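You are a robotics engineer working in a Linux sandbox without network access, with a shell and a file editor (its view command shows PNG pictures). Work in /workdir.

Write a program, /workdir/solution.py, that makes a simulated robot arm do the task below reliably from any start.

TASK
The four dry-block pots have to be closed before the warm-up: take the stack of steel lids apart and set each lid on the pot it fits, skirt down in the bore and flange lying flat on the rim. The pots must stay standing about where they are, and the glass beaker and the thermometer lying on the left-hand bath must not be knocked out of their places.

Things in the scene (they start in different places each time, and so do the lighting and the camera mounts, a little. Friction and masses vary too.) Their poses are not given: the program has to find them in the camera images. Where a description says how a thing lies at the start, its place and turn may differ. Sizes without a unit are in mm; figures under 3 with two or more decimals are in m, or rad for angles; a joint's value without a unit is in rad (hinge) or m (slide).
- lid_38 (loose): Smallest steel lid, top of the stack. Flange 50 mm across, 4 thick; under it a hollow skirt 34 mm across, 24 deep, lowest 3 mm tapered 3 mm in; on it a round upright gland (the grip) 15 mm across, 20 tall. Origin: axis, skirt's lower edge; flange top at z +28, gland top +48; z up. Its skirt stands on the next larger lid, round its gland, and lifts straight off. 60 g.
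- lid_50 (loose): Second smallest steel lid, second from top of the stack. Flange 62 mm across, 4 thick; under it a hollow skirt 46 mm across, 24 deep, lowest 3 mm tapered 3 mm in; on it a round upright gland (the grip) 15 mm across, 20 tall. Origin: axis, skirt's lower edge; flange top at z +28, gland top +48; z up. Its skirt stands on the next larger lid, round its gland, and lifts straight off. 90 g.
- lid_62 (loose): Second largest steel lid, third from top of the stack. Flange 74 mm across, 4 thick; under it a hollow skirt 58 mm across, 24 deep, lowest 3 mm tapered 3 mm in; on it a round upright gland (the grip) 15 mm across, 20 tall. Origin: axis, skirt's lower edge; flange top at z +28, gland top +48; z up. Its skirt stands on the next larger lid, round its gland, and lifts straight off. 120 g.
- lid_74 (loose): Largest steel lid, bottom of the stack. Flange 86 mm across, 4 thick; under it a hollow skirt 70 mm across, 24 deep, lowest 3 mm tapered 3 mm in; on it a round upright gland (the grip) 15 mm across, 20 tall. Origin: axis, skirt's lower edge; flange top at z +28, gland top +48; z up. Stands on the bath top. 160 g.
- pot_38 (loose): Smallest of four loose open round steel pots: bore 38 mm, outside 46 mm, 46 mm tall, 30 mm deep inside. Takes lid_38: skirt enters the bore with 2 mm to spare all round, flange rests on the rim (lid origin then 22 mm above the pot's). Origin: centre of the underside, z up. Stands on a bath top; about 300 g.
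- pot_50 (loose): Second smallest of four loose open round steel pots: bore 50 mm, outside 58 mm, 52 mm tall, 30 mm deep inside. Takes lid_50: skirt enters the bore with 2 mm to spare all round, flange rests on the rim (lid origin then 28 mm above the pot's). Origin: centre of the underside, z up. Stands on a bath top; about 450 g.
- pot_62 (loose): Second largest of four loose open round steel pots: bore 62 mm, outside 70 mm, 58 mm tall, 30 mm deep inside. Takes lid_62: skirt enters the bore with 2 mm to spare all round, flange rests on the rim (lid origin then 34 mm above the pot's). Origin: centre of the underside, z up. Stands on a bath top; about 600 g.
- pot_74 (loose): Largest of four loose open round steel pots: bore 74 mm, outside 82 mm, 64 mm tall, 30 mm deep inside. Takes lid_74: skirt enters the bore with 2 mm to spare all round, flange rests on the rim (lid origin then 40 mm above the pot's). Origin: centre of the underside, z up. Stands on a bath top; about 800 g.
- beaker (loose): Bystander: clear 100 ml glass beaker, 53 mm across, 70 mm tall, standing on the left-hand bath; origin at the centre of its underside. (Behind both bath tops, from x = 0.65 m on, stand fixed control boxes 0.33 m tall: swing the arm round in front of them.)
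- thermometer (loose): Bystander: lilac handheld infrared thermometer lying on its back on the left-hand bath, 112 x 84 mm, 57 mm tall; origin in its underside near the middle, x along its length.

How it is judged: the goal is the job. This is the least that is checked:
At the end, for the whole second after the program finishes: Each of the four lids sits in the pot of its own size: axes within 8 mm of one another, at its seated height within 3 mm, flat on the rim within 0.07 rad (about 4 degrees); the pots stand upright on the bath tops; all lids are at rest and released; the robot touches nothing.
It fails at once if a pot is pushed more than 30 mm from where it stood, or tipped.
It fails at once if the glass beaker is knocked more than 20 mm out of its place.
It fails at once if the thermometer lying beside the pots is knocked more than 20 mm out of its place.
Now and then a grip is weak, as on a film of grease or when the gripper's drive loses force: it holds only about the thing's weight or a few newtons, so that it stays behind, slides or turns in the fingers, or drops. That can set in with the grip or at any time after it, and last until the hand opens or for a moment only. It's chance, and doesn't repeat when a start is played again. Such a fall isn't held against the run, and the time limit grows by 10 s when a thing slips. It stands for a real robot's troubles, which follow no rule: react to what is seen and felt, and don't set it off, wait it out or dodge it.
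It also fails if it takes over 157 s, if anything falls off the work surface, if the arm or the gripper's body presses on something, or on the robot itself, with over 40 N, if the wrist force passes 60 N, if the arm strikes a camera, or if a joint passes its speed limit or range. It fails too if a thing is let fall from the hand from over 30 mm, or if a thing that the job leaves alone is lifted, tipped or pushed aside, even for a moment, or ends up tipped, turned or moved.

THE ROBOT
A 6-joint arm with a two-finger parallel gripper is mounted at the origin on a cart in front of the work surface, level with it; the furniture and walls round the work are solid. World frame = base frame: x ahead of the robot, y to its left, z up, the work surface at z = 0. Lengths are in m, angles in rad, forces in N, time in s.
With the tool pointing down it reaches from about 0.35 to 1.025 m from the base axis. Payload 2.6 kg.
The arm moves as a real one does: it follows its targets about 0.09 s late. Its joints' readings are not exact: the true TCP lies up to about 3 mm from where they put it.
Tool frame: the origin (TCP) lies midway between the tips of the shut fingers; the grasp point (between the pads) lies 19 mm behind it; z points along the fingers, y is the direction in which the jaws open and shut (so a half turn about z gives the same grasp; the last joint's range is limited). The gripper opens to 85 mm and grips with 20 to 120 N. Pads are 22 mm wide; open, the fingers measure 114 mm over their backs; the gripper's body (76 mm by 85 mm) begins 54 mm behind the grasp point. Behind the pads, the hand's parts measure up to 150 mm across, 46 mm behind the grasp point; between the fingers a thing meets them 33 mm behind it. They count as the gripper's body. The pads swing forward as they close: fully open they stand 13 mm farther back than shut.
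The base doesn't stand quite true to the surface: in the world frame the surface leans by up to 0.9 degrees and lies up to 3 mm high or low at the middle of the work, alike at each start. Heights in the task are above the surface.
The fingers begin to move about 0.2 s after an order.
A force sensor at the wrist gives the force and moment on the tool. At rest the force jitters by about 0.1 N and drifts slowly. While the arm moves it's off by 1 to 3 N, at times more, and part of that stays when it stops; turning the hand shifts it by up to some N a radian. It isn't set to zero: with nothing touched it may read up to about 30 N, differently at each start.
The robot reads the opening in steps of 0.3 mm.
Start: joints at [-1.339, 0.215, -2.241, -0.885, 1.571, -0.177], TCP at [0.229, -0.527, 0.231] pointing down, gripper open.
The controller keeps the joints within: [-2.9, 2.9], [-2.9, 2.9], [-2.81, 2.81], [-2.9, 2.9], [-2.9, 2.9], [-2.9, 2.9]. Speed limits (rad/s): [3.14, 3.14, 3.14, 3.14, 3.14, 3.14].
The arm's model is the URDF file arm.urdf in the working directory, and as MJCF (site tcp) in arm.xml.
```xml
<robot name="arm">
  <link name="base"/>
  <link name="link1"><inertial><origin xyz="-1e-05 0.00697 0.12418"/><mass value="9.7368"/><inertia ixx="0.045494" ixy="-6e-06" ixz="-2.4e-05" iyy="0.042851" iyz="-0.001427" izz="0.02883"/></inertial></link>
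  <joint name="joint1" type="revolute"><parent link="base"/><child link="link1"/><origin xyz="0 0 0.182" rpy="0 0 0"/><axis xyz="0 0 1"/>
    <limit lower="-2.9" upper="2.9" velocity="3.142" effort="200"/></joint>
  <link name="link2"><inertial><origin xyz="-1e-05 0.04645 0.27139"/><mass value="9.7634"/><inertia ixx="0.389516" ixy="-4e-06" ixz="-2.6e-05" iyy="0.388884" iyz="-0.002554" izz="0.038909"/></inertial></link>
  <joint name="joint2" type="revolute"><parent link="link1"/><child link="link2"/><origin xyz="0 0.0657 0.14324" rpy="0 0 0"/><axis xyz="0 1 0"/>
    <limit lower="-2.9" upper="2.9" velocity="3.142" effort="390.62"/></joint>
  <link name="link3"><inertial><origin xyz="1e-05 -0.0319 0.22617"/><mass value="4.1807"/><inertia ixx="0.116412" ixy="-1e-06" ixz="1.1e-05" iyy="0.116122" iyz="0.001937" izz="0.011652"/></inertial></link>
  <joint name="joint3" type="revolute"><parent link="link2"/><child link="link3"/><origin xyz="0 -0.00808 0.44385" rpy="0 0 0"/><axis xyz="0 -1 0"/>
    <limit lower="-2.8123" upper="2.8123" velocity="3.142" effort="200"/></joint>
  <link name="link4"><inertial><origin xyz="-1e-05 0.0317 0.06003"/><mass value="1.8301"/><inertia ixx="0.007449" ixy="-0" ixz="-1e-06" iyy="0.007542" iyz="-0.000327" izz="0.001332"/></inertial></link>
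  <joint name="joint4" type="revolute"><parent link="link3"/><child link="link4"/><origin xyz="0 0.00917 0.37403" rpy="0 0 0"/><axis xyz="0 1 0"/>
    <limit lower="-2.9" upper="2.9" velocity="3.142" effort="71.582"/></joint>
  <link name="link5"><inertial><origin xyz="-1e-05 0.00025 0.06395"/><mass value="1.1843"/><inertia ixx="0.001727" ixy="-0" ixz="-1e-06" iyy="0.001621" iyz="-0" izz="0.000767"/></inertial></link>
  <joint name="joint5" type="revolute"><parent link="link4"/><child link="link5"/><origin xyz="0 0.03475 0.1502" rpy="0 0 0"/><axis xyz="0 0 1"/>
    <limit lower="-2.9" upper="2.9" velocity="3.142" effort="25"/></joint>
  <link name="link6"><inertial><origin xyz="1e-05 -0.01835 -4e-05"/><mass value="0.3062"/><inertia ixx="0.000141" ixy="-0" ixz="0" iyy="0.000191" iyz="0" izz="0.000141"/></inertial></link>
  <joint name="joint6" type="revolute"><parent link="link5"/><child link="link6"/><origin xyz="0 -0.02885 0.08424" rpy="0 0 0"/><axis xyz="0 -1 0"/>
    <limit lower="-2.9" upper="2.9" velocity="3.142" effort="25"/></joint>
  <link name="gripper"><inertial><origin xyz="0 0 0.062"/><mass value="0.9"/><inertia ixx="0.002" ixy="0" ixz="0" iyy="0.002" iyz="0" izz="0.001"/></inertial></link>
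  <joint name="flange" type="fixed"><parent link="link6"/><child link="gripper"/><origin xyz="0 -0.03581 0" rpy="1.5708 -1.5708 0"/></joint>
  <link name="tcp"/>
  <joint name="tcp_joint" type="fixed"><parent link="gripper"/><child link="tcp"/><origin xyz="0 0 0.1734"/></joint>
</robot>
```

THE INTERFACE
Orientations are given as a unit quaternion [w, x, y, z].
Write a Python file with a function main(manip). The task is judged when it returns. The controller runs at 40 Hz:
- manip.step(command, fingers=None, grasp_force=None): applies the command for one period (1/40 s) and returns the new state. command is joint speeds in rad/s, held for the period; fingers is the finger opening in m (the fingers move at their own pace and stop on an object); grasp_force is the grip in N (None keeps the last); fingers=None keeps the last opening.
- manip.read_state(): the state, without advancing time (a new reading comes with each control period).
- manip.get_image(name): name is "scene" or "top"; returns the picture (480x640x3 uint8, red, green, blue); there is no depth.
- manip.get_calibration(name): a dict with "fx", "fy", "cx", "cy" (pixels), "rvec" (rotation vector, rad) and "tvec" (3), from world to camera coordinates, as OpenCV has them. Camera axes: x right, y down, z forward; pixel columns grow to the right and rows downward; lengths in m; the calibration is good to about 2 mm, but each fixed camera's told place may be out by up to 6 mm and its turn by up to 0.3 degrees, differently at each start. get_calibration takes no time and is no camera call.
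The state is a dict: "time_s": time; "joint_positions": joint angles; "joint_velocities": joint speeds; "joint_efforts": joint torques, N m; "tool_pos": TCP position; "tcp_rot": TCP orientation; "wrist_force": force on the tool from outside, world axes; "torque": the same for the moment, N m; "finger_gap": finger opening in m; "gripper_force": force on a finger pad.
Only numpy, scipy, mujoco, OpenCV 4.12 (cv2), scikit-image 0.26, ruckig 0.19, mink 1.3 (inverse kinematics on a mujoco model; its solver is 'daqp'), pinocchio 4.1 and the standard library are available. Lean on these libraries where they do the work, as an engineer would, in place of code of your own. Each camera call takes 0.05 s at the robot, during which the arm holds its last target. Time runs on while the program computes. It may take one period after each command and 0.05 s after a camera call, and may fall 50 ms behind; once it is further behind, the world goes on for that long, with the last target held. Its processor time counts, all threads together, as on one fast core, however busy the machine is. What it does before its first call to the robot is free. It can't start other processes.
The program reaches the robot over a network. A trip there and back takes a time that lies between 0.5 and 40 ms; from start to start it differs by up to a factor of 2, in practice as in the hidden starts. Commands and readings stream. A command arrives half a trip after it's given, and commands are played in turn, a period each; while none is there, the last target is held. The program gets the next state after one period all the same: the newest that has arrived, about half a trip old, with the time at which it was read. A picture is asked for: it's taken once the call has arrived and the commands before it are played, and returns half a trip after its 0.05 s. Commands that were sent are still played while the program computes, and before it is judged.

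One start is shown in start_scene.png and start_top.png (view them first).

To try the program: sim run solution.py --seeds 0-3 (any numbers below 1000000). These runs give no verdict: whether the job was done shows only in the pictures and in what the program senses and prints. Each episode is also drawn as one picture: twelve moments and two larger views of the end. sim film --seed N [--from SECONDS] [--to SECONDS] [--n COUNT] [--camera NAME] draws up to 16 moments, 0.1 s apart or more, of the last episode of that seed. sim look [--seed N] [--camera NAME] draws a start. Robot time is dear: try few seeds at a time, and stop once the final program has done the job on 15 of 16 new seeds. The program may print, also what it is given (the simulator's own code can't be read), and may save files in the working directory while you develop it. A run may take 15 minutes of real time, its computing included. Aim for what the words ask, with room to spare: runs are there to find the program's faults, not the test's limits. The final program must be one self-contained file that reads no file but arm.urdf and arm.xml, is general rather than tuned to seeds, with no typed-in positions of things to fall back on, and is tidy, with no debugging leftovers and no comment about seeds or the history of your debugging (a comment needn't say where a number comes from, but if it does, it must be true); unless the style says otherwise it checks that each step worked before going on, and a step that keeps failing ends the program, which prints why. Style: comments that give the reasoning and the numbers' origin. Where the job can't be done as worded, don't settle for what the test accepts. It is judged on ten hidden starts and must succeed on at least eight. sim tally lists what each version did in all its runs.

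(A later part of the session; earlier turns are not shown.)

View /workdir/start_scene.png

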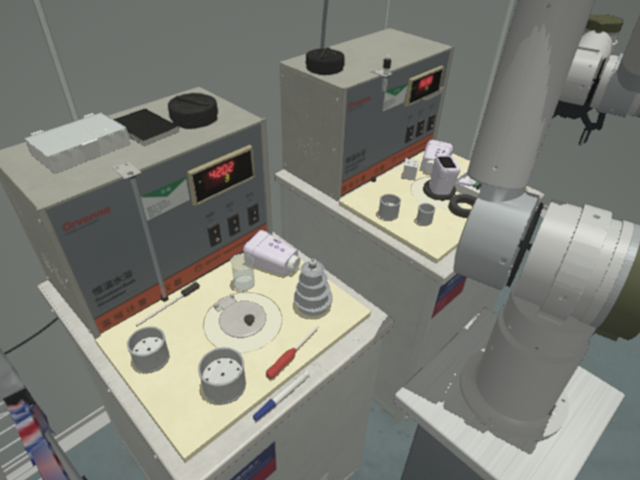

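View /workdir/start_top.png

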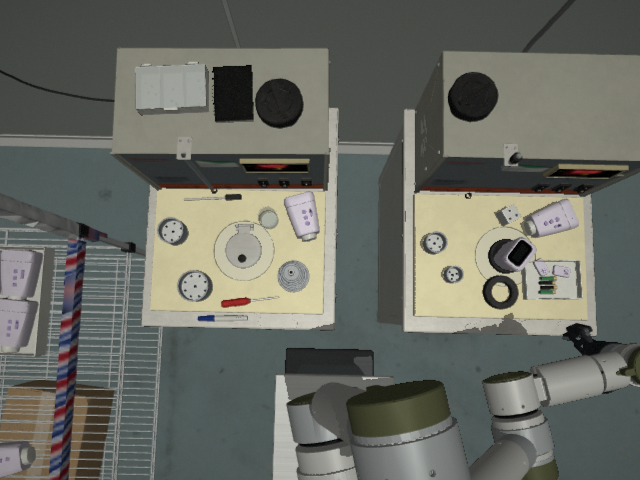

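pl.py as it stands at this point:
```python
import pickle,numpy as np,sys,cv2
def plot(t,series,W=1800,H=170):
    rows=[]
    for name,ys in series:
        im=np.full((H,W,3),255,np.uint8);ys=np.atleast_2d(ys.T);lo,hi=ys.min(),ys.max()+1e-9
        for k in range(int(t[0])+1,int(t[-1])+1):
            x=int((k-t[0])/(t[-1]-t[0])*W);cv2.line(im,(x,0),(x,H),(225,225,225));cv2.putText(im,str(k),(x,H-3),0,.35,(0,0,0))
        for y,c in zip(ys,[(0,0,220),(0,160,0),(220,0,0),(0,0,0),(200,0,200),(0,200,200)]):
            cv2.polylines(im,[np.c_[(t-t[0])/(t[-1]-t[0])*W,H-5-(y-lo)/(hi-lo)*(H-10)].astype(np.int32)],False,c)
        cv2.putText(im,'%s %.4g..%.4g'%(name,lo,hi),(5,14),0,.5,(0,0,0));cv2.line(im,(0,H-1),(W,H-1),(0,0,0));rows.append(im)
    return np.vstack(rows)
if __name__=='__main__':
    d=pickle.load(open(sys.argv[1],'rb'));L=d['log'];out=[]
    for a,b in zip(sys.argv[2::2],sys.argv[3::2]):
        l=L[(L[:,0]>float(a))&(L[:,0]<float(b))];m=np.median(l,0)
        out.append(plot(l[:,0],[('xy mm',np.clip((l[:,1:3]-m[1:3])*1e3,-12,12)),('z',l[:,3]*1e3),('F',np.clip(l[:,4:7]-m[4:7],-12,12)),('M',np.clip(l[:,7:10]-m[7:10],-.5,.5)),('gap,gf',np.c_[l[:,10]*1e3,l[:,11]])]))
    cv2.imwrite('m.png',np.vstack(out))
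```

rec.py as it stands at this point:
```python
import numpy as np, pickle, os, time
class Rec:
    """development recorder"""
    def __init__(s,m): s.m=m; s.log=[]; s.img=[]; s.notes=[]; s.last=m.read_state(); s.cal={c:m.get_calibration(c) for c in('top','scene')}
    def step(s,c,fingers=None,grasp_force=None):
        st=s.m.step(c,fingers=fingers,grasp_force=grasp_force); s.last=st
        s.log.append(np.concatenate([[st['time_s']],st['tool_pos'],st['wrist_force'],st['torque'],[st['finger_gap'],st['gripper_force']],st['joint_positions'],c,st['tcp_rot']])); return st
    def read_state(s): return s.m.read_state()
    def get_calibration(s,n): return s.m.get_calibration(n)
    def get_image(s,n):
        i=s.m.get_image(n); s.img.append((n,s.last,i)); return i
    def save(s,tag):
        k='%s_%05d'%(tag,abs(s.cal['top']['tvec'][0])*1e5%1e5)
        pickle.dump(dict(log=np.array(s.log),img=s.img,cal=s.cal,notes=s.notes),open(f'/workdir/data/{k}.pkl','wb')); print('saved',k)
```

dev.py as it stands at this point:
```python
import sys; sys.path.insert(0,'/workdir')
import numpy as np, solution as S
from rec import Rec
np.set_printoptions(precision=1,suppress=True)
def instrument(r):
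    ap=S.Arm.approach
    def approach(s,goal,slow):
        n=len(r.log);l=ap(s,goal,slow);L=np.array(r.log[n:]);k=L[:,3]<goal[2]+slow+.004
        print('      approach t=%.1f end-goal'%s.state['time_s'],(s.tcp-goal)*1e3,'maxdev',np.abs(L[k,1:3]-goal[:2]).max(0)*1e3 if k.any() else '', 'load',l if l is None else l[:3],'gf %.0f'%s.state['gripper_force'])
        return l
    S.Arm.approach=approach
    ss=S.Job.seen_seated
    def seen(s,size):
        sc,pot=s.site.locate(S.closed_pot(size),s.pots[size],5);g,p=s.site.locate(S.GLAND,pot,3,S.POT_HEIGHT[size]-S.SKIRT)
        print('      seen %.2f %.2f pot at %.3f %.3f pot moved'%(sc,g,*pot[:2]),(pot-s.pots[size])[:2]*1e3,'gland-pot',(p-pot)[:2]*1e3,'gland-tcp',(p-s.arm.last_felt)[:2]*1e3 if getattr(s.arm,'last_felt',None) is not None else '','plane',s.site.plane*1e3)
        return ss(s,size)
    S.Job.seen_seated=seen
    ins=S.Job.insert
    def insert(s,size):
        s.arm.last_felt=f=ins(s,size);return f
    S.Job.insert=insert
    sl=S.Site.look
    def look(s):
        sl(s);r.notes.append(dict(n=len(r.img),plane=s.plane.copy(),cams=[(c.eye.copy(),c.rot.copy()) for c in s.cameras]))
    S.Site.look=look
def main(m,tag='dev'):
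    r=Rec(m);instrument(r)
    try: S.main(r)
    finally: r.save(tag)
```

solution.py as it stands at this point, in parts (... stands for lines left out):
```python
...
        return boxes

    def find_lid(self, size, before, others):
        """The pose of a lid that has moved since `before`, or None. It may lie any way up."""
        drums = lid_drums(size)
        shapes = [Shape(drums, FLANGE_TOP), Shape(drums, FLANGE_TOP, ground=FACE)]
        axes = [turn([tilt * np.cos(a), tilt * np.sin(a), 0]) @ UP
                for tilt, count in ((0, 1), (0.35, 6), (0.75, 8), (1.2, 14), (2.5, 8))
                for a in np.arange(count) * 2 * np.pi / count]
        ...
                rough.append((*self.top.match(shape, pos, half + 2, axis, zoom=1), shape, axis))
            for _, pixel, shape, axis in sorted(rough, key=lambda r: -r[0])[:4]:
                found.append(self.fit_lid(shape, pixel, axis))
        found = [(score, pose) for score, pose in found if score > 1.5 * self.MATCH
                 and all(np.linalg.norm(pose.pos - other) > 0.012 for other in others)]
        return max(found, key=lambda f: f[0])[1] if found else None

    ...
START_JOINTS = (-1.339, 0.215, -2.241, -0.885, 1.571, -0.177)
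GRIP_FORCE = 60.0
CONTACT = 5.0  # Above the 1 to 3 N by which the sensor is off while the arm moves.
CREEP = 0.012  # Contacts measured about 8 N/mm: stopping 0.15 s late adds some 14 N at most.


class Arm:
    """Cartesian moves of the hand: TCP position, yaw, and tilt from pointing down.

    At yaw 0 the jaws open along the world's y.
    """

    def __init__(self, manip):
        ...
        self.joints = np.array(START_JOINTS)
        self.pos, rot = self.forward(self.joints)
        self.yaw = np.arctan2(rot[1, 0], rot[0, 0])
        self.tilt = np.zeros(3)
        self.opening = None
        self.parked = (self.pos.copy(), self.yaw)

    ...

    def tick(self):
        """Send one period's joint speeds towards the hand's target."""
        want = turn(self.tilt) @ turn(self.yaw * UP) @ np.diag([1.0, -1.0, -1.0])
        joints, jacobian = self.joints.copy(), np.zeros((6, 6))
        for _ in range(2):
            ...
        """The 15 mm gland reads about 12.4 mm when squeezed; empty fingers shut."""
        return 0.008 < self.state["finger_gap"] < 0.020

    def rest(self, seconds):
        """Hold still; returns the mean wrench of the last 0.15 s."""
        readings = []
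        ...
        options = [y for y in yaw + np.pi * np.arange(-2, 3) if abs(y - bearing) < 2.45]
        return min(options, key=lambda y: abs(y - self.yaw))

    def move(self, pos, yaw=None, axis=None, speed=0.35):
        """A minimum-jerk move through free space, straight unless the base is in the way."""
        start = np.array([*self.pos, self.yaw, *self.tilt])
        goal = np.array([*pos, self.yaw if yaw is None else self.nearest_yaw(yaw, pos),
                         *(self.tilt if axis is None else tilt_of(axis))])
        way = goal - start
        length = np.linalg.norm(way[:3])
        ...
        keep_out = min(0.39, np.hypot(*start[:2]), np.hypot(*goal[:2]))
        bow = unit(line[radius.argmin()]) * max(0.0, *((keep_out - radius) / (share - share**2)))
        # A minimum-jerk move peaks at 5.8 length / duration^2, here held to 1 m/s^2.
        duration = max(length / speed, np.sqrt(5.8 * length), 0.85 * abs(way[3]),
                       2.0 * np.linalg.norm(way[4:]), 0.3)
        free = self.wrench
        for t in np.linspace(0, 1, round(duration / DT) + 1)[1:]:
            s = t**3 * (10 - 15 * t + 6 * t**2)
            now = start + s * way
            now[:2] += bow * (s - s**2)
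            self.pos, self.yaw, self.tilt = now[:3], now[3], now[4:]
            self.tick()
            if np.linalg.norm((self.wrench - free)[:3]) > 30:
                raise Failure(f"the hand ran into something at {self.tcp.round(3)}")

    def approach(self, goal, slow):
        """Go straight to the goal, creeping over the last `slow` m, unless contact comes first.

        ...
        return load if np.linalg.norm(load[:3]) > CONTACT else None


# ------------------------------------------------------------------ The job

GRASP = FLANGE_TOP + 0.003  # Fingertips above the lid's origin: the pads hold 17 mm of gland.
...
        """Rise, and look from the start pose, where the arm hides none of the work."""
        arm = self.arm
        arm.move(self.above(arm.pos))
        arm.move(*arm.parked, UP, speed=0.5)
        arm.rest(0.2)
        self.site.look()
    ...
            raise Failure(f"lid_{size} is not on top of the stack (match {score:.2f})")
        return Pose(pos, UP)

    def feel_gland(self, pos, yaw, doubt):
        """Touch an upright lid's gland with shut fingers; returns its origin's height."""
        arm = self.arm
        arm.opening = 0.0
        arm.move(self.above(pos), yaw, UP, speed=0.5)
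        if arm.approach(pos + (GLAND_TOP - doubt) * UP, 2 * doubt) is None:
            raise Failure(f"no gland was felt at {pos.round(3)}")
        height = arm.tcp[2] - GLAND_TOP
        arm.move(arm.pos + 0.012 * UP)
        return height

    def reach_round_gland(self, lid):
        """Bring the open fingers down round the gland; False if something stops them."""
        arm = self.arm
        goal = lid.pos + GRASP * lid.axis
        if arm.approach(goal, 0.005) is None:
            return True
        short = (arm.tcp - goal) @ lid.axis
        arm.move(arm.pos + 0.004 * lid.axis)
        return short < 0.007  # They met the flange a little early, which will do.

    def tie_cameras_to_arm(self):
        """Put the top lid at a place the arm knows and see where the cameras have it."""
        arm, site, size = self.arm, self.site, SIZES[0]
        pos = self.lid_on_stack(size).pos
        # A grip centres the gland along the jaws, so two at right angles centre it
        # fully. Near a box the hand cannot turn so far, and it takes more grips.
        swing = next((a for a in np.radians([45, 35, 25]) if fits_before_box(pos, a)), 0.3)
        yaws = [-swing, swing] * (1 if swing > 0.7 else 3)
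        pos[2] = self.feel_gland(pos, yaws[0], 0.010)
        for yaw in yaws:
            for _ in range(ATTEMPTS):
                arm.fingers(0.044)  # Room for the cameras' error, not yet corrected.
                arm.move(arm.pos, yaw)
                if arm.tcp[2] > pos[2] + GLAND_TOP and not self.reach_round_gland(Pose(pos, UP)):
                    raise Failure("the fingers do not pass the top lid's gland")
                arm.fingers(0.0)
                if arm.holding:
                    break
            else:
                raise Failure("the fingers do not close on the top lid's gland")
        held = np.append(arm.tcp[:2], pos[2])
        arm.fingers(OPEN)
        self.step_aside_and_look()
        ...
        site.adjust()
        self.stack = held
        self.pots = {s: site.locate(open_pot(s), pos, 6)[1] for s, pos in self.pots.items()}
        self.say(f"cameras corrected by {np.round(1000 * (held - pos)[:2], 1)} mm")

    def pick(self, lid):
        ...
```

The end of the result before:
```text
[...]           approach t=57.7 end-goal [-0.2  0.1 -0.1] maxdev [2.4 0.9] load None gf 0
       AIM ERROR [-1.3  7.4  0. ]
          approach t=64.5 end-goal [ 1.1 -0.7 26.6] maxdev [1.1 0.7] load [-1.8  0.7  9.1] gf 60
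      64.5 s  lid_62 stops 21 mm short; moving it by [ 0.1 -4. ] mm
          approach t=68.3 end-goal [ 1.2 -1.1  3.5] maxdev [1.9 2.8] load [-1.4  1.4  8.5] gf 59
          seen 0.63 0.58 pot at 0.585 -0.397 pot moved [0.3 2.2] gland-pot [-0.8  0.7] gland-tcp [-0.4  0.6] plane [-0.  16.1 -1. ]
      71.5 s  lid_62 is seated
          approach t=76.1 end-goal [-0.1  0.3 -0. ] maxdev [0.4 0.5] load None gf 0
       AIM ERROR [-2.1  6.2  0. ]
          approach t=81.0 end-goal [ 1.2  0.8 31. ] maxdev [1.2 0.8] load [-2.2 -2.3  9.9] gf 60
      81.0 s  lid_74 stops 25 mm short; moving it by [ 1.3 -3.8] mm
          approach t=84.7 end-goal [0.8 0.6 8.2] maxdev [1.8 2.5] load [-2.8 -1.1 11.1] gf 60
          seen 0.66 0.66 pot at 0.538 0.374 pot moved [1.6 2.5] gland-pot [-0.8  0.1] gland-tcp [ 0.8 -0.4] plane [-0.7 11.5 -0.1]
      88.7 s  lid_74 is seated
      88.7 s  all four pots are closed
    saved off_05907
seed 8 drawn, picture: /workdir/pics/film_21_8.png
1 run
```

```bash
cd /workdir; cat > sh.py <<'E'
import pickle,sys,cv2,numpy as np
rows=[]
for a in sys.argv[1:]:
    f,k=a.split(':');d=pickle.load(open(f'data/{f}.pkl','rb'));k=int(k)*2
    rows.append(np.hstack([cv2.resize(d['img'][k][2][160:360,120:600,::-1],None,fx=2.2,fy=2.2,interpolation=cv2.INTER_CUBIC),cv2.resize(d['img'][k+1][2][130:450,70:500,::-1],(591,440),interpolation=cv2.INTER_CUBIC)]))
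cv2.imwrite('m.png',np.vstack(rows))
E
python sh.py drop_06287:-1 drop_06267:-1 drop_03524:-1; python pl.py data/drop_03524.pkl 18 28 >/dev/null; cp m.png m2.png; python sh.py drop_06287:-1 drop_06267:-1 drop_03524:-1; sim film --seed 6 --from 99 --to 104 --n 8
```

View /workdir/m.png

View /workdir/m2.png

```text
picture: /workdir/pics/part_0_6.png
```

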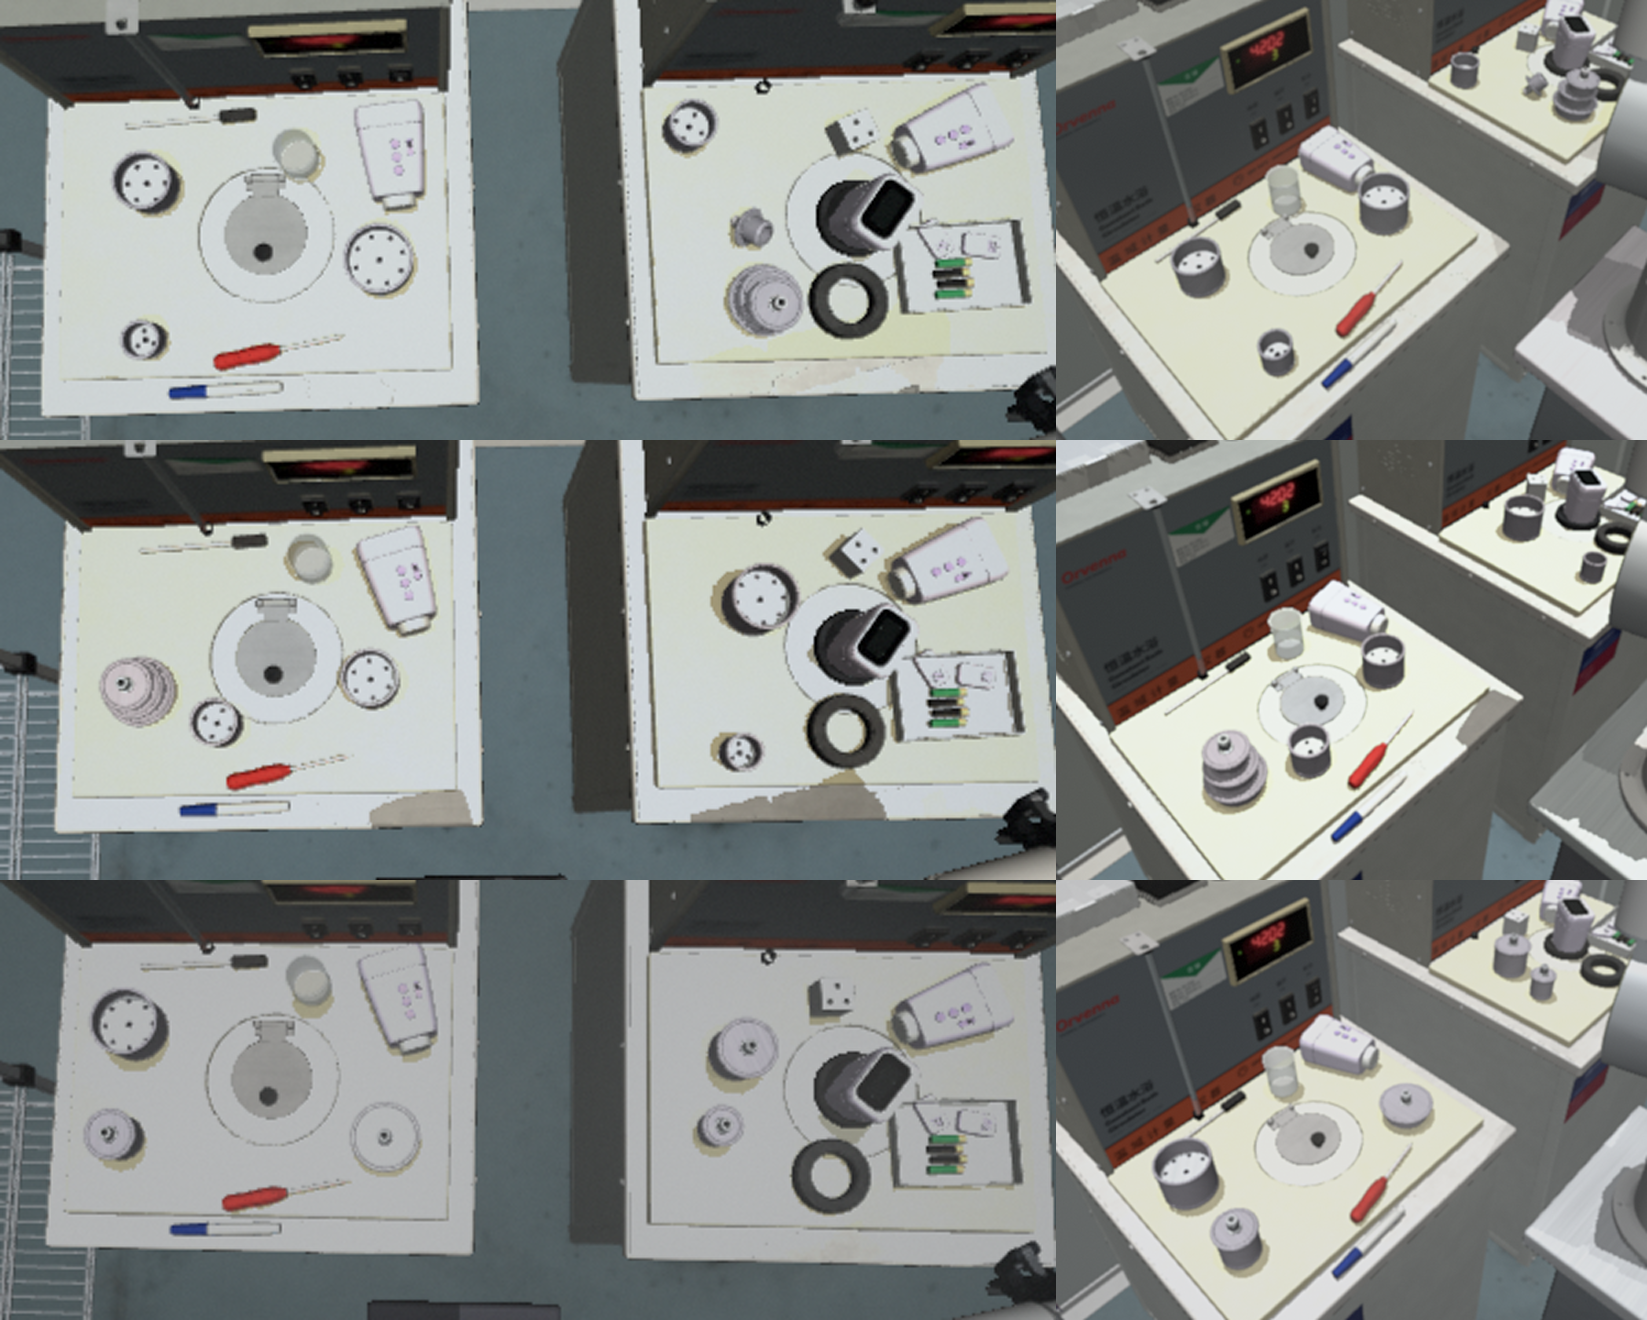

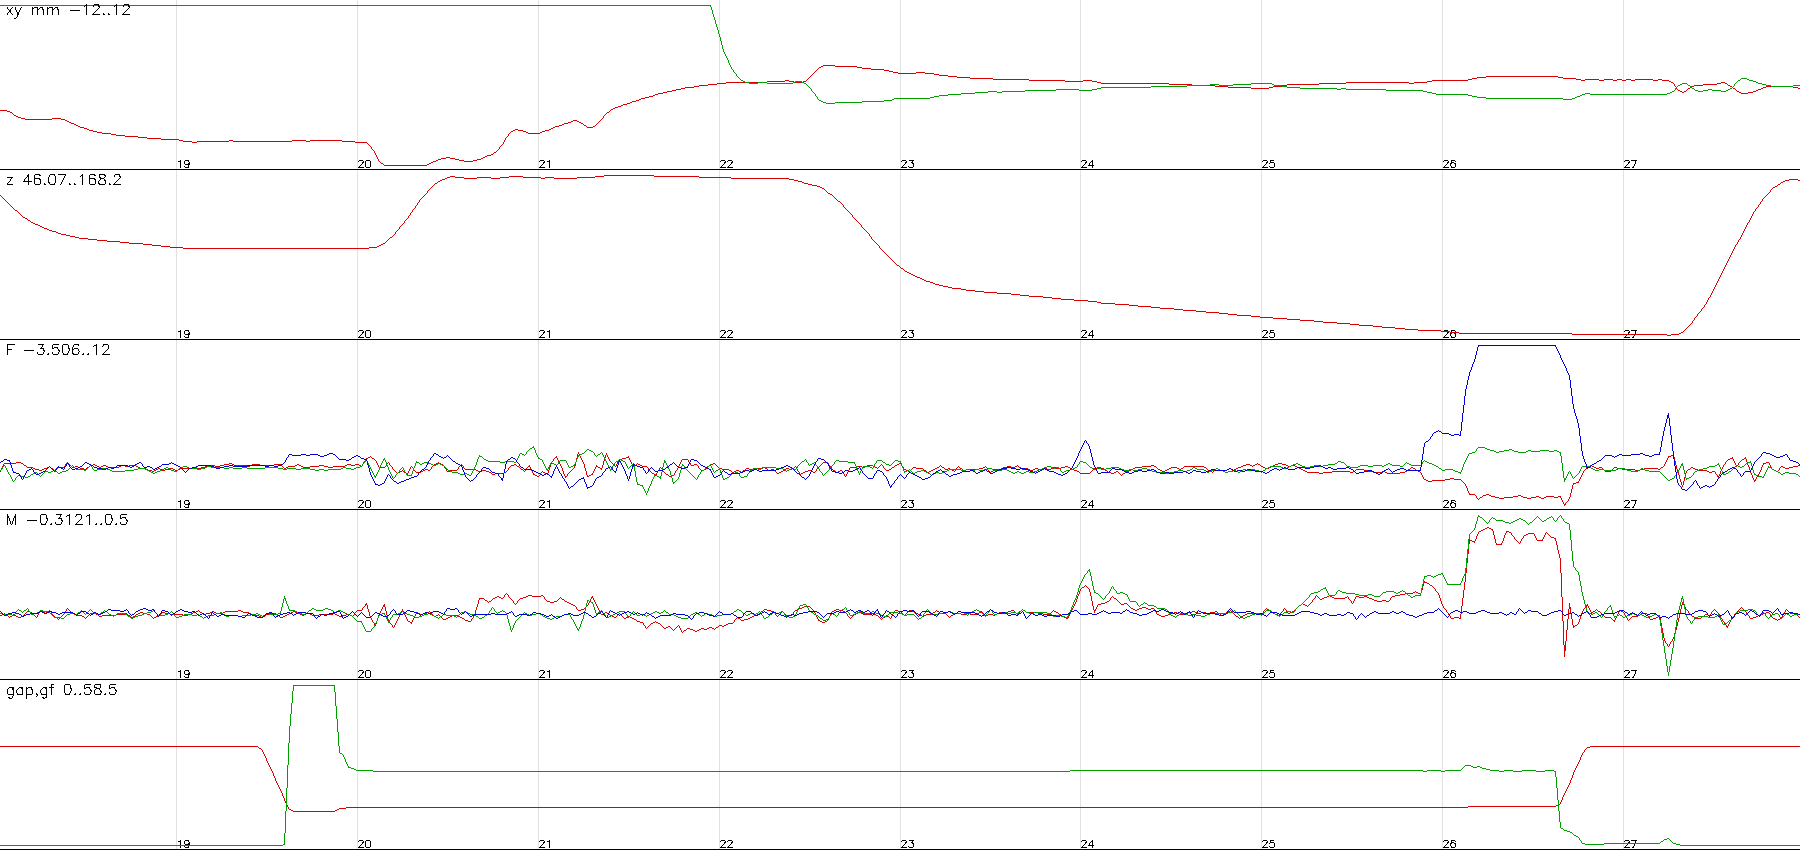

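```bash
cd /workdir; python - <<'E'
s=open('solution.py').read()
def R(a,b):
    global s
    assert s.count(a)==1,(s.count(a),a); s=s.replace(a,b)
R('''    """Cartesian moves of the hand: TCP position, yaw, and tilt from pointing down.

    At yaw 0 the jaws open along the world's y.
    """''','''    """Cartesian moves of the hand, which points down. At yaw 0 the jaws open along y."""''')
R("        self.tilt = np.zeros(3)\n","")
R("turn(self.tilt) @ turn(self.yaw * UP)","turn(self.yaw * UP)")
R("yaw=None, axis=None, speed=0.35","yaw=None, speed=0.35")
R('''        start = np.array([*self.pos, self.yaw, *self.tilt])
        goal = np.array([*pos, self.yaw if yaw is None else self.nearest_yaw(yaw, pos),
                         *(self.tilt if axis is None else tilt_of(axis))])''','''        start = np.append(self.pos, self.yaw)
        goal = np.append(pos, self.nearest_yaw(self.yaw if yaw is None else yaw, pos))''')
R('''0.85 * abs(way[3]),
                       2.0 * np.linalg.norm(way[4:]), 0.3)''','0.85 * abs(way[3]), 0.3)')
R("self.pos, self.yaw, self.tilt = now[:3], now[3], now[4:]","self.pos, self.yaw = now[:3], now[3]")
R("[:3]) > 30:","[:3]) > 20:")
R('''    def rest(self, seconds):''','''    @property
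    def firm(self):
        return self.holding and self.state["gripper_force"] > 0.7 * GRIP_FORCE

    def rest(self, seconds):''')
a=s.index("    def approach(self");b=s.index("# ------------------------------------------------------------------ The job")
s=s[:a]+'''    def lower(self, z, slow):
        """Go down to z, creeping over the last `slow` m, and stop at a contact.

        Returns the contact, with its load already eased off, or None. It also
        stops if a lid leaves the fingers. The speed runs into the creep with no
        stop between: sharp stops overshoot, and after a stop the joints' friction
        pulls the hand up to 4 mm off its line for a moment.
        """
        free = self.rest(0.15)
        laden, speed = self.holding, 0.0
        while True:
            left = self.pos[2] - z
            done = left < 1e-6 or (laden and not self.holding)
            if not done:
                speed = min(speed + 0.4 * DT, 0.15, CREEP + max(left - slow, 0.0) / 0.25)
                self.pos = self.pos - min(speed * DT, left) * UP
                self.tick()
            load = self.wrench - free
            if done or np.linalg.norm(load[:3]) > CONTACT:
                load, speed = self.rest(0.3) - free, 0.0
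                if np.linalg.norm(load[:3]) > 0.7 * CONTACT:  # It lasts at rest, so it is real.
                    contact = Contact(self.tcp, load)
                    self.ease_off(free)
                    return contact
                if done:
                    return None
            elif np.linalg.norm(load[:3]) < 1.5:
                free += load * DT / 0.4  # Follow the sensor's drift.

    def ease_off(self, free):
        """Rise until the load is gone: fingers that open while pressing drag the pot along."""
        for _ in range(24):
            if (self.wrench - free)[2] < 2.5:
                break
            self.pos = self.pos + 0.0002 * UP
            self.tick()


'''+s[b:]
R('''some 14 N at most.
''','''some 14 N at most.

Contact = namedtuple("Contact", "tcp load")  # The load is force and moment at the wrist.
''')
R("arm.move(*arm.parked, UP, speed=0.5)","arm.move(*arm.parked, speed=0.5)")
a=s.index("    def feel_gland(");b=s.index("    def tie_cameras")
s=s[:a]+'''    def feel_gland(self, pos, yaw, doubt):
        """Touch an upright lid's gland with shut fingers; returns its origin's height."""
        arm = self.arm
        arm.opening = 0.0
        arm.move(self.above(pos), yaw, speed=0.5)
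        contact = arm.lower(pos[2] + GLAND_TOP - doubt, 2 * doubt)
        if contact is None:
            raise Failure(f"no gland was felt at {pos.round(3)}")
        arm.move(arm.pos + 0.012 * UP)
        return contact.tcp[2] - GLAND_TOP

    def reach_round_gland(self, z, slow=0.005):
        """Lower the open fingers to z round a gland; False if they land on top of it."""
        contact = self.arm.lower(z, slow)
        if contact is None:
            return True
        self.arm.move(self.arm.pos + 0.002 * UP)
        return contact.tcp[2] - z < 0.010  # They met the flange early, which will do.

    def grip(self):
        """Close the fingers, anew if the grip is weak; True once it is firm."""
        for _ in range(ATTEMPTS):
            self.arm.fingers(0.0)
            if self.arm.firm or not self.arm.holding:
                break
            self.say("the grip is weak; gripping anew")
            self.arm.fingers(OPEN)
        return self.arm.firm

'''+s[b:]
a=s.index("        for yaw in yaws:");b=s.index("        held = np.append")
s=s[:a]+'''        for yaw in yaws:
            arm.fingers(0.044)  # Room for the cameras' error, not yet corrected.
            arm.move(arm.pos, yaw)
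            if arm.tcp[2] > pos[2] + GLAND_TOP and not self.reach_round_gland(pos[2] + GRASP):
                raise Failure("the fingers do not pass the top lid's gland")
            if not self.grip():
                raise Failure("the fingers do not close on the top lid's gland")
'''+s[b:]
a=s.index("        self.say(f\"cameras corrected");b=s.index("def main(")
s=s[:a]+'''        self.say("the cameras are tied to the arm")

    def pick(self, lid, strayed):
        """Grip a lid's gland and raise it to travelling height; True if it came along."""
        arm = self.arm
        middle = lid.pos + (FLANGE_TOP + 0.010) * lid.axis  # Of the gland.
        z = middle[2] - 0.010 + GRASP - FLANGE_TOP
        yaw = yaw_for(middle)
        if lid.axis[2] < 1:  # Jaws that shut along the lean stand the lid upright.
            along = np.arctan2(lid.axis[1], lid.axis[0]) + np.pi / 2
            yaw = along if fits_before_box(middle, along) else yaw
        arm.opening = OPEN
        arm.move(self.above(middle), yaw, speed=0.5)
        # A stray lid's height is less sure, so the fingers feel for its flange.
        if not (self.reach_round_gland(z - 0.004, 0.024) if strayed else self.reach_round_gland(z)):
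            return False
        for _ in range(ATTEMPTS):
            if not self.grip():
                break
            z = arm.pos[2]
            arm.move(self.above(arm.pos), speed=0.12)
            if arm.firm or not arm.holding:
                break
            self.say("the grip has weakened; putting the lid back")
            arm.lower(z, 0.018)  # It may have slid down by the length of gland held.
            arm.fingers(OPEN)
            self.reach_round_gland(z)
        return arm.firm

    def insert(self, size):
        """Carry the lid to its pot and lower it. Returns its origin if it was felt to seat."""
        arm, pot = self.arm, self.pots[size]
        arm.move(self.above(pot), yaw_for(pot), speed=0.25)
        seat = pot[2] + POT_HEIGHT[size] - SKIRT + GRASP
        for _ in range(2 * ATTEMPTS):
            contact = arm.lower(seat - 0.007, SKIRT + 0.016) if arm.holding else None
            if contact is None or not arm.holding:
                break
            # The rim stops a skirt 21 to 24 mm short. Between that and the seat's own
            # doubt, the lid has slid in the fingers or is stuck: let go and check.
            short = contact.tcp[2] - seat
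            if short < 0.018:
                return contact.tcp - GRASP * UP if short < 0.008 else None
            # The moment about the skirt's lower edge shows on which side it rests on
            # the rim. The sensor sits at the flange, 173.4 mm behind the TCP.
            moment = contact.load[3:] + np.cross((0.1734 + GRASP) * UP, contact.load[:3])
            step = 0.004 * unit(np.array([moment[1], -moment[0], 0.0]))
            self.say(f"lid_{size} stops {1000 * short:.0f} mm short; "
                     f"moving it by {np.round(1000 * step[:2], 1)} mm")
            arm.move(arm.pos + 0.008 * UP)
            arm.move(arm.pos + step)
        return None

    def seen_on_pot(self, size):
        """Update the pot's place; returns its lid's origin if that is seen centred on it."""
        site = self.site
        open_score, open_pos = site.locate(open_pot(size), self.pots[size], 10)
        score, pot = site.locate(closed_pot(size), self.pots[size], 10)
        gland_score, pos = site.locate(GLAND, pot, 3, POT_HEIGHT[size] - SKIRT)
        if (score > open_score and min(score, gland_score) > Site.MATCH
                and np.linalg.norm((pos - pot)[:2]) < 0.004):
            self.pots[size] = pot
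            return pos
        if open_score > Site.MATCH:
            self.pots[size] = open_pos
        return None

    def felt_on_pot(self, pos):
        """Press the gland of a lid seen on its pot; True if it is down at the seat."""
        high = self.feel_gland(pos + 0.008 * UP, yaw_for(pos), 0.018) - pos[2]
        self.step_aside_and_look()
        return high < 0.006

    def find_again(self, size, before, last):
        """Where a lid lies after an attempt that did not seat it."""
        site = self.site
        if not site.changes_since(before):
            return last
        # What else may have changed in the picture is not to be taken for this lid:
        # the lid uncovered on the stack, and pots that were nudged.
        others = [np.append(self.stack[:2], site.surface(self.stack) + stack_level(s) + FLANGE_TOP)
                  for s in SIZES if s > size]
        for s in SIZES:
            score, pos = site.locate(closed_pot(s) if s < size else open_pot(s), self.pots[s], 10)
            if score > Site.MATCH + 0.1:
                others += [pos + share * POT_HEIGHT[s] * UP for share in (0.2, 0.6, 1.0)]
        lid = site.find_lid(size, before, others)
        if lid is None:
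            raise Failure(f"lid_{size} is nowhere to be seen")
        tilt = np.degrees(np.arccos(lid.axis[2]))
        self.say(f"lid_{size} lies at {lid.pos.round(3)}, tilted by {tilt:.0f} degrees")
        if tilt > 45:
            raise Failure(f"lid_{size} has fallen over, and its gland is out of the hand's reach")
        return lid if tilt > 8 else Pose(lid.pos + GLAND_TOP * (lid.axis - UP), UP)

    def close_pot(self, size):
        arm, site = self.arm, self.site
        lid = self.lid_on_stack(size)
        self.seen_on_pot(size)
        for attempt in range(ATTEMPTS):
            before = site.top
            felt = self.insert(size) if self.pick(lid, strayed=attempt > 0) else None
            if arm.state["finger_gap"] > 0.008:
                arm.fingers(OPEN)
            self.step_aside_and_look()
            seen = self.seen_on_pot(size)
            if felt is None and seen is not None:
                seen = self.seen_on_pot(size) if self.felt_on_pot(seen) else None
            if seen is not None:
                self.say(f"lid_{size} is seated")
                # A lid that did not shift in the fingers is one more point known to both.
                if attempt == 0 and felt is not None and np.linalg.norm((seen - felt)[:2]) < 0.005:
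                    site.add_landmark(GLAND, seen, POT_HEIGHT[size] - SKIRT, touched=(felt, 0.0012))
                    site.adjust()
                return
            self.say(f"lid_{size} is not seated")
            lid = self.find_again(size, before, lid)
        raise Failure(f"lid_{size} was not seated in {ATTEMPTS} attempts")


'''+s[b:]
R('''        found = [(score, pose) for score, pose in found if score > 1.5 * self.MATCH
                 and all(np.linalg.norm(pose.pos - other) > 0.012 for other in others)]''','''        found = [(score, lid) for score, lid in found if score > 1.5 * self.MATCH and all(
            np.linalg.norm(lid.pos + FLANGE_TOP * lid.axis - other) > 0.016 for other in others)]''')
R('''        """The pose of a lid that has moved since `before`, or None. It may lie any way up."""''','''        """The pose of a lid that has moved since `before`, or None.

        It may lie any way up, but not with its flange at one of the `others`.
        """''')
open('solution.py','w').write(s)
E
cat > dev.py <<'E'
import sys; sys.path.insert(0,'/workdir')
import numpy as np, solution as S
from rec import Rec
np.set_printoptions(precision=3,suppress=True)
f1=lambda v:np.round(v,1)
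def instrument(r):
    ap=S.Arm.lower
    def lower(s,z,slow):
        c=ap(s,z,slow)
        if c: print('      contact t=%.1f over goal %.1f'%(s.state['time_s'],(c.tcp[2]-z)*1e3),'load',f1(c.load[:3]),'gf %.0f'%s.state['gripper_force'])
        return c
    S.Arm.lower=lower
    tk=S.Arm.tick;st=dict(n=0,weak=False)
    def tick(a):
        tk(a);g=a.state['gripper_force']
        st['n']=st['n']+1 if a.opening==0 else 0
        w=st['n']>22 and (a.holding and g<50 or st.get('h') and not a.holding)
        if w and not st['weak']: print('      !!WEAK/LOST t=%.2f gf %.1f gap %.4f'%(a.state['time_s'],g,a.state['finger_gap']),a.tcp)
        st['weak']=w;st['h']=a.holding and g>1
    S.Arm.tick=tick
    ss=S.Job.seen_on_pot
    def seen(s,size):
        old=s.pots[size];sc,pot=s.site.locate(S.closed_pot(size),old,10);o=s.site.locate(S.open_pot(size),old,10)[0];g,p=s.site.locate(S.GLAND,pot,3,S.POT_HEIGHT[size]-S.SKIRT)
        res=ss(s,size);f=getattr(s.arm,'last_felt',None);s.arm.last_felt=None
        if res is not None: print('      seen closed %.2f open %.2f gland %.2f at %.3f %.3f pot moved'%(sc,o,g,*pot[:2]),f1((pot-old)[:2]*1e3),'gland-pot',f1((p-pot)[:2]*1e3),'gland-tcp',f1((p-f)*1e3) if f is not None else '')
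        return res
    S.Job.seen_on_pot=seen
    ins=S.Job.insert
    def insert(s,size):
        s.arm.last_felt=f=ins(s,size);return f
    S.Job.insert=insert
    sl=S.Site.look
    def look(s):
        sl(s);r.notes.append(dict(n=len(r.img),plane=s.plane.copy(),cams=[(c.eye.copy(),c.rot.copy()) for c in s.cameras]))
    S.Site.look=look
def main(m,tag='dev'):
    r=Rec(m);instrument(r)
    try: S.main(r)
    finally: r.save(tag)
E
time sim run dev.py --seeds 9-16
```

```text
seed 9: ran (79.43 s, 1.86 s of it while the program computed)
  peaks (forces smoothed over 0.04 s; joint_speed as a share of its limit): {'wrist_N': 12.5, 'joint_speed': 0.76}
  printed:
          !!WEAK/LOST t=2.38 gf 0.0 gap 0.0175 [ 0.304 -0.441  0.207]
          contact t=5.8 over goal 8.6 load [-0.9  0.9  9.1] gf 2
      14.7 s  the cameras are tied to the arm
          contact t=25.9 over goal 6.1 load [-2.7 -0.3 13.1] gf 59
          seen closed 0.58 open 0.28 gland 0.61 at 0.423 0.143 pot moved [0.6 1.3] gland-pot [ 0.1 -0.2] gland-tcp [-0.6  0.8  0.9]
      29.6 s  lid_38 is seated
          !!WEAK/LOST t=35.69 gf 28.9 gap 0.0137 [ 0.404 -0.072  0.168]
          contact t=42.6 over goal 4.5 load [-2.7 -1.7 12.6] gf 18
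          seen closed 0.69 open 0.38 gland 0.72 at 0.371 0.438 pot moved [0.3 1. ] gland-pot [-0.1 -0.4] gland-tcp [-0.7 -0.8  2.5]
      46.6 s  lid_50 is seated
          contact t=59.5 over goal 9.4 load [-2.8 -1.7 10.8] gf 59
          seen closed 0.66 open 0.40 gland 0.65 at 0.539 0.432 pot moved [0.4 1. ] gland-pot [-0.6 -0.5] gland-tcp [-0.4 -0.3 -2.4]
      63.6 s  lid_62 is seated
          contact t=74.8 over goal 7.9 load [-3.1  2.3 12.9] gf 59
          seen closed 0.68 open 0.39 gland 0.67 at 0.534 -0.291 pot moved [ 0.5 -0.5] gland-pot [-0.5  0.4] gland-tcp [-0.8  0.3 -0.9]
      78.0 s  lid_74 is seated
      78.0 s  all four pots are closed
    saved dev_06771
seed 10: ran (86.19 s, 2.57 s of it while the program computed)
  peaks (forces smoothed over 0.04 s; joint_speed as a share of its limit): {'wrist_N': 13.64, 'joint_speed': 0.73}
  printed:
          !!WEAK/LOST t=2.72 gf 0.0 gap 0.0188 [ 0.272 -0.437  0.225]
          contact t=7.3 over goal 6.8 load [-0.9 -0.7 10.5] gf 2
      17.1 s  the cameras are tied to the arm
          contact t=28.4 over goal 9.2 load [-1.7 -0.8  8.7] gf 59
          seen closed 0.66 open 0.44 gland 0.52 at 0.546 0.396 pot moved [1.7 1. ] gland-pot [-0.3 -0.5] gland-tcp [ 0.  -0.4 -2.2]
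      32.4 s  lid_38 is seated
          contact t=45.8 over goal 8.1 load [-1.7  2.   9.3] gf 59
          seen closed 0.63 open 0.44 gland 0.66 at 0.572 -0.320 pot moved [2.1 1.1] gland-pot [-0.6  0.4] gland-tcp [ 0.1  2.3 -1.1]
      49.0 s  lid_50 is seated
          !!WEAK/LOST t=54.18 gf 31.3 gap 0.0134 [0.398 0.347 0.058]
      54.2 s  the grip is weak; gripping anew
          !!WEAK/LOST t=55.48 gf 31.3 gap 0.0134 [0.398 0.347 0.058]
      55.5 s  the grip is weak; gripping anew
          contact t=63.7 over goal 6.6 load [-3.5 -0.2 13.8] gf 59
          seen closed 0.47 open 0.32 gland 0.56 at 0.422 0.112 pot moved [1.6 0.9] gland-pot [-0.4 -1.7] gland-tcp [-0.1 -1.   0.4]
      67.3 s  lid_62 is seated
          contact t=81.5 over goal 6.6 load [-2.9  2.4 15.1] gf 59
          seen closed 0.66 open 0.42 gland 0.63 at 0.424 -0.316 pot moved [ 0.4 -0.1] gland-pot [-0.6  0.5] gland-tcp [-0.8  0.9  0.4]
      84.4 s  lid_74 is seated
      84.4 s  all four pots are closed
    saved dev_04931
seed 11: ran (79.68 s, 2.21 s of it while the program computed)
  peaks (forces smoothed over 0.04 s; joint_speed as a share of its limit): {'wrist_N': 11.57, 'joint_speed': 0.75}
  printed:
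          !!WEAK/LOST t=2.67 gf 0.0 gap 0.0188 [ 0.267 -0.43   0.221]
          contact t=6.8 over goal 6.7 load [-1.6  0.2 10.9] gf 1
      16.3 s  the cameras are tied to the arm
          contact t=27.7 over goal 8.8 load [-1.6 -1.1 11. ] gf 59
          seen closed 0.65 open 0.39 gland 0.64 at 0.435 0.398 pot moved [-0.9  0.6] gland-pot [-0.4 -0.5] gland-tcp [-2.7 -1.4 -1.8]
      31.7 s  lid_38 is seated
          contact t=43.2 over goal 9.7 load [-1.5 -1.3  9.6] gf 59
          seen closed 0.68 open 0.39 gland 0.65 at 0.531 0.379 pot moved [0.1 0.6] gland-pot [-0.7 -0.1] gland-tcp [-1.6 -0.3 -2.7]
      47.2 s  lid_50 is seated
          contact t=59.3 over goal 8.9 load [-2.4  1.5 12.4] gf 59
          seen closed 0.64 open 0.30 gland 0.66 at 0.475 -0.283 pot moved [ 1.  -1.7] gland-pot [0.  0.4] gland-tcp [ 0.  -0.4 -1.9]
      62.3 s  lid_62 is seated
          contact t=75.1 over goal 9.3 load [-2.7  1.5 10.1] gf 59
          seen closed 0.64 open 0.34 gland 0.59 at 0.572 -0.332 pot moved [ 0.9 -1. ] gland-pot [-0.2  0.8] gland-tcp [-0.1  0.1 -2.2]
      78.2 s  lid_74 is seated
      78.2 s  all four pots are closed
    saved dev_05351
seed 12: ran (81.85 s, 2.52 s of it while the program computed)
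  peaks (forces smoothed over 0.04 s; joint_speed as a share of its limit): {'wrist_N': 14.32, 'joint_speed': 0.76}
  printed:
          !!WEAK/LOST t=3.00 gf 0.0 gap 0.0175 [ 0.286 -0.425  0.207]
          contact t=6.7 over goal 5.7 load [-0.8  1.2 11.3] gf 1
      15.5 s  the cameras are tied to the arm
          contact t=26.3 over goal 8.1 load [-3.9  0.4 14.9] gf 59
          seen closed 0.54 open 0.28 gland 0.57 at 0.462 0.080 pot moved [1.3 1. ] gland-pot [-0.1 -0.8] gland-tcp [-0.3  0.2 -1.1]
      29.9 s  lid_38 is seated
          !!WEAK/LOST t=33.95 gf 49.2 gap 0.0127 [ 0.374 -0.263  0.082]
      34.0 s  the grip is weak; gripping anew
          contact t=42.1 over goal 9.4 load [-1.5  2.   9. ] gf 59
          seen closed 0.66 open 0.36 gland 0.68 at 0.587 -0.336 pot moved [ 3.  -0.1] gland-pot [-0.5  0.5] gland-tcp [ 1.   0.7 -2.4]
      45.3 s  lid_50 is seated
          !!WEAK/LOST t=49.52 gf 48.8 gap 0.0127 [ 0.376 -0.268  0.054]
      49.6 s  the grip is weak; gripping anew
          contact t=59.5 over goal 8.3 load [-2.8 -1.8 11.1] gf 59
          seen closed 0.67 open 0.42 gland 0.63 at 0.517 0.421 pot moved [0.1 0. ] gland-pot [-0.3 -0.7] gland-tcp [-0.6 -1.4 -1.3]
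      63.5 s  lid_62 is seated
          contact t=76.5 over goal 7.0 load [-3.5 -1.9 12.6] gf 59
          seen closed 0.63 open 0.40 gland 0.61 at 0.413 0.353 pot moved [0.6 0.9] gland-pot [-0.5 -0.9] gland-tcp [-0.3 -0.6  0. ]
      80.4 s  lid_74 is seated
      80.4 s  all four pots are closed
    saved dev_03842
seed 13: ran (81.46 s, 2.74 s of it while the program computed)
  peaks (forces smoothed over 0.04 s; joint_speed as a share of its limit): {'wrist_N': 13.01, 'joint_speed': 0.73}
  printed:
          !!WEAK/LOST t=3.20 gf 0.0 gap 0.0175 [ 0.267 -0.43   0.222]
          contact t=7.5 over goal 7.4 load [-1.3 -0.2  9.7] gf 1
      17.0 s  the cameras are tied to the arm
          contact t=29.0 over goal 6.8 load [-2.6  2.3 12.9] gf 59
          seen closed 0.65 open 0.33 gland 0.71 at 0.433 -0.314 pot moved [ 1.4 -2.2] gland-pot [-0.2  0.2] gland-tcp [-0.1 -0.9  0.2]
      32.0 s  lid_38 is seated
          contact t=43.7 over goal 8.4 load [-2.7 -2.2 11.3] gf 59
          seen closed 0.66 open 0.35 gland 0.67 at 0.382 0.443 pot moved [1.1 1.5] gland-pot [-0.7 -0.1] gland-tcp [-0.6  0.1 -1.3]
      47.7 s  lid_50 is seated
          contact t=60.6 over goal 8.5 load [-2.7  2.   9.9] gf 59
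          seen closed 0.63 open 0.29 gland 0.68 at 0.562 -0.371 pot moved [ 1.6 -1.4] gland-pot [-0.3  0.2] gland-tcp [ 0.4 -0.7 -1.5]
      63.7 s  lid_62 is seated
          contact t=76.0 over goal 8.7 load [-2.9 -1.9 11.9] gf 59
          seen closed 0.65 open 0.37 gland 0.65 at 0.482 0.403 pot moved [1.2 0.3] gland-pot [-1.2 -0.3] gland-tcp [-0.7 -0.6 -1.7]
      80.0 s  lid_74 is seated
      80.0 s  all four pots are closed
    saved dev_07358
seed 14: ran (90.01 s, 2.08 s of it while the program computed)
  peaks (forces smoothed over 0.04 s; joint_speed as a share of its limit): {'wrist_N': 15.98, 'joint_speed': 0.74}
  printed:
          !!WEAK/LOST t=2.58 gf 0.0 gap 0.0188 [ 0.261 -0.441  0.226]
          contact t=7.3 over goal 7.4 load [-1.  -0.2  8.3] gf 4
      17.1 s  the cameras are tied to the arm
          contact t=28.7 over goal 6.1 load [-3.2 -2.2 11.4] gf 59
          seen closed 0.55 open 0.33 gland 0.59 at 0.440 0.464 pot moved [ 1.2 -0.1] gland-pot [-1.2 -0.4] gland-tcp [-1.2 -1.7  0.9]
      32.8 s  lid_38 is seated
          contact t=44.7 over goal 27.5 load [-2.   1.5 10.2] gf 59
      44.7 s  lid_50 stops 21 mm short; moving it by [-3.8  1.3] mm
          contact t=49.2 over goal 4.5 load [-3.2  3.5 16.3] gf 59
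          seen closed 0.51 open 0.35 gland 0.53 at 0.396 -0.283 pot moved [ 1.5 -0.6] gland-pot [-1.6  0.2] gland-tcp [ 2.6 -0.5  2.5]
      52.2 s  lid_50 is seated
          contact t=64.7 over goal 5.7 load [-5.  -0.3 15.1] gf 59
          seen closed 0.43 open 0.24 gland 0.58 at 0.442 0.129 pot moved [2.3 0.5] gland-pot [-1.6 -0.6] gland-tcp [-0.4 -0.2  1.3]
      68.3 s  lid_62 is seated
          contact t=80.8 over goal 31.8 load [-1.8  0.1  8.5] gf 59
      80.8 s  lid_74 stops 25 mm short; moving it by [-3.8 -1.4] mm
          contact t=85.4 over goal 8.9 load [-2.7  2.6 11.4] gf 59
          seen closed 0.62 open 0.37 gland 0.63 at 0.567 -0.349 pot moved [1.7 0.1] gland-pot [-1.1  0.4] gland-tcp [ 3.4  2.3 -1.9]
      88.5 s  lid_74 is seated
      88.5 s  all four pots are closed
    saved dev_07293
seed 15: ran (92.17 s, 2.45 s of it while the program computed)
  peaks (forces smoothed over 0.04 s; joint_speed as a share of its limit): {'wrist_N': 14.15, 'joint_speed': 0.74}
  printed:
          !!WEAK/LOST t=2.91 gf 0.0 gap 0.0175 [ 0.275 -0.437  0.225]
          contact t=7.8 over goal 3.8 load [-0.8 -1.  10. ] gf 2
      17.7 s  the cameras are tied to the arm
          contact t=29.3 over goal 8.2 load [-3.9 -0.4 14.7] gf 59
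          seen closed 0.44 open 0.24 gland 0.42 at 0.413 0.145 pot moved [1.4 0.6] gland-pot [-0.3 -0.5] gland-tcp [-0.2 -0.1 -1.1]
      33.0 s  lid_38 is seated
          contact t=46.4 over goal 8.9 load [-2.6  2.  12.9] gf 59
          seen closed 0.62 open 0.33 gland 0.63 at 0.438 -0.286 pot moved [ 1.8 -1.1] gland-pot [-0.3  0.3] gland-tcp [ 0.2  0.4 -1.9]
      49.4 s  lid_50 is seated
          contact t=61.3 over goal 8.6 load [-2.7 -2.3 11.7] gf 59
          seen closed 0.60 open 0.35 gland 0.60 at 0.483 0.456 pot moved [-0.3  0.7] gland-pot [-0.8 -0.6] gland-tcp [-1.6 -0.6 -1.6]
      65.3 s  lid_62 is seated
          !!WEAK/LOST t=72.14 gf 21.1 gap 0.0140 [0.369 0.414 0.168]
          contact t=79.3 over goal 15.2 load [-1.6  2.1 11.1] gf 59
          seen closed 0.60 open 0.33 gland 0.59 at 0.553 -0.320 pot moved [ 1.9 -0.4] gland-pot [-0.9  0.4] gland-tcp 
          contact t=88.1 over goal 11.9 load [-2.   1.3 10.1] gf 2
          seen closed 0.60 open 0.35 gland 0.63 at 0.552 -0.319 pot moved [-0.3  0.1] gland-pot [-1.2  0.4] gland-tcp 
      90.7 s  lid_74 is seated
      90.7 s  all four pots are closed
    saved dev_06736
seed 16: ran (82.86 s, 1.93 s of it while the program computed)
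  peaks (forces smoothed over 0.04 s; joint_speed as a share of its limit): {'wrist_N': 14.57, 'joint_speed': 0.74}
  printed:
          !!WEAK/LOST t=2.47 gf 0.0 gap 0.0188 [ 0.272 -0.438  0.225]
          contact t=7.2 over goal 5.5 load [-1.1 -0.9  9.6] gf 2
      17.0 s  the cameras are tied to the arm
          contact t=28.4 over goal 8.5 load [-3.8 -0.5 14.8] gf 59
          seen closed 0.54 open 0.29 gland 0.62 at 0.464 0.155 pot moved [ 2. -0.] gland-pot [-0.3 -0.1] gland-tcp [ 0.2 -0.4 -1.5]
      32.1 s  lid_38 is seated
          contact t=45.2 over goal 7.9 load [-2.6  2.1 10.7] gf 59
          seen closed 0.69 open 0.38 gland 0.68 at 0.437 -0.281 pot moved [ 1.8 -1.6] gland-pot [-0.2  0.2] gland-tcp [ 0.7 -0.6 -0.9]
      48.2 s  lid_50 is seated
          contact t=61.9 over goal 9.4 load [-3.2  1.7 11.4] gf 59
          seen closed 0.67 open 0.41 gland 0.65 at 0.597 -0.296 pot moved [0.5 0.1] gland-pot [-0.6  0.5] gland-tcp [-0.8  0.8 -2.4]
      65.1 s  lid_62 is seated
          contact t=77.4 over goal 8.9 load [-3.6 -2.1 11.2] gf 59
          seen closed 0.66 open 0.40 gland 0.68 at 0.517 0.410 pot moved [0.7 0.8] gland-pot [-0.5 -0.4] gland-tcp [-0.5 -0.3 -1.9]
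      81.4 s  lid_74 is seated
      81.4 s  all four pots are closed
    saved dev_05827
seed 9 drawn, picture: /workdir/pics/film_29_9.png
seed 10 drawn, picture: /workdir/pics/film_29_10.png
seed 11 drawn, picture: /workdir/pics/film_29_11.png
seed 12 drawn, picture: /workdir/pics/film_29_12.png
seed 13 drawn, picture: /workdir/pics/film_29_13.png
seed 14 drawn, picture: /workdir/pics/film_29_14.png
seed 15 drawn, picture: /workdir/pics/film_29_15.png
seed 16 drawn, picture: /workdir/pics/film_29_16.png
8 run

real	6m14.974s
user	0m0.047s
sys	0m0.016s
```

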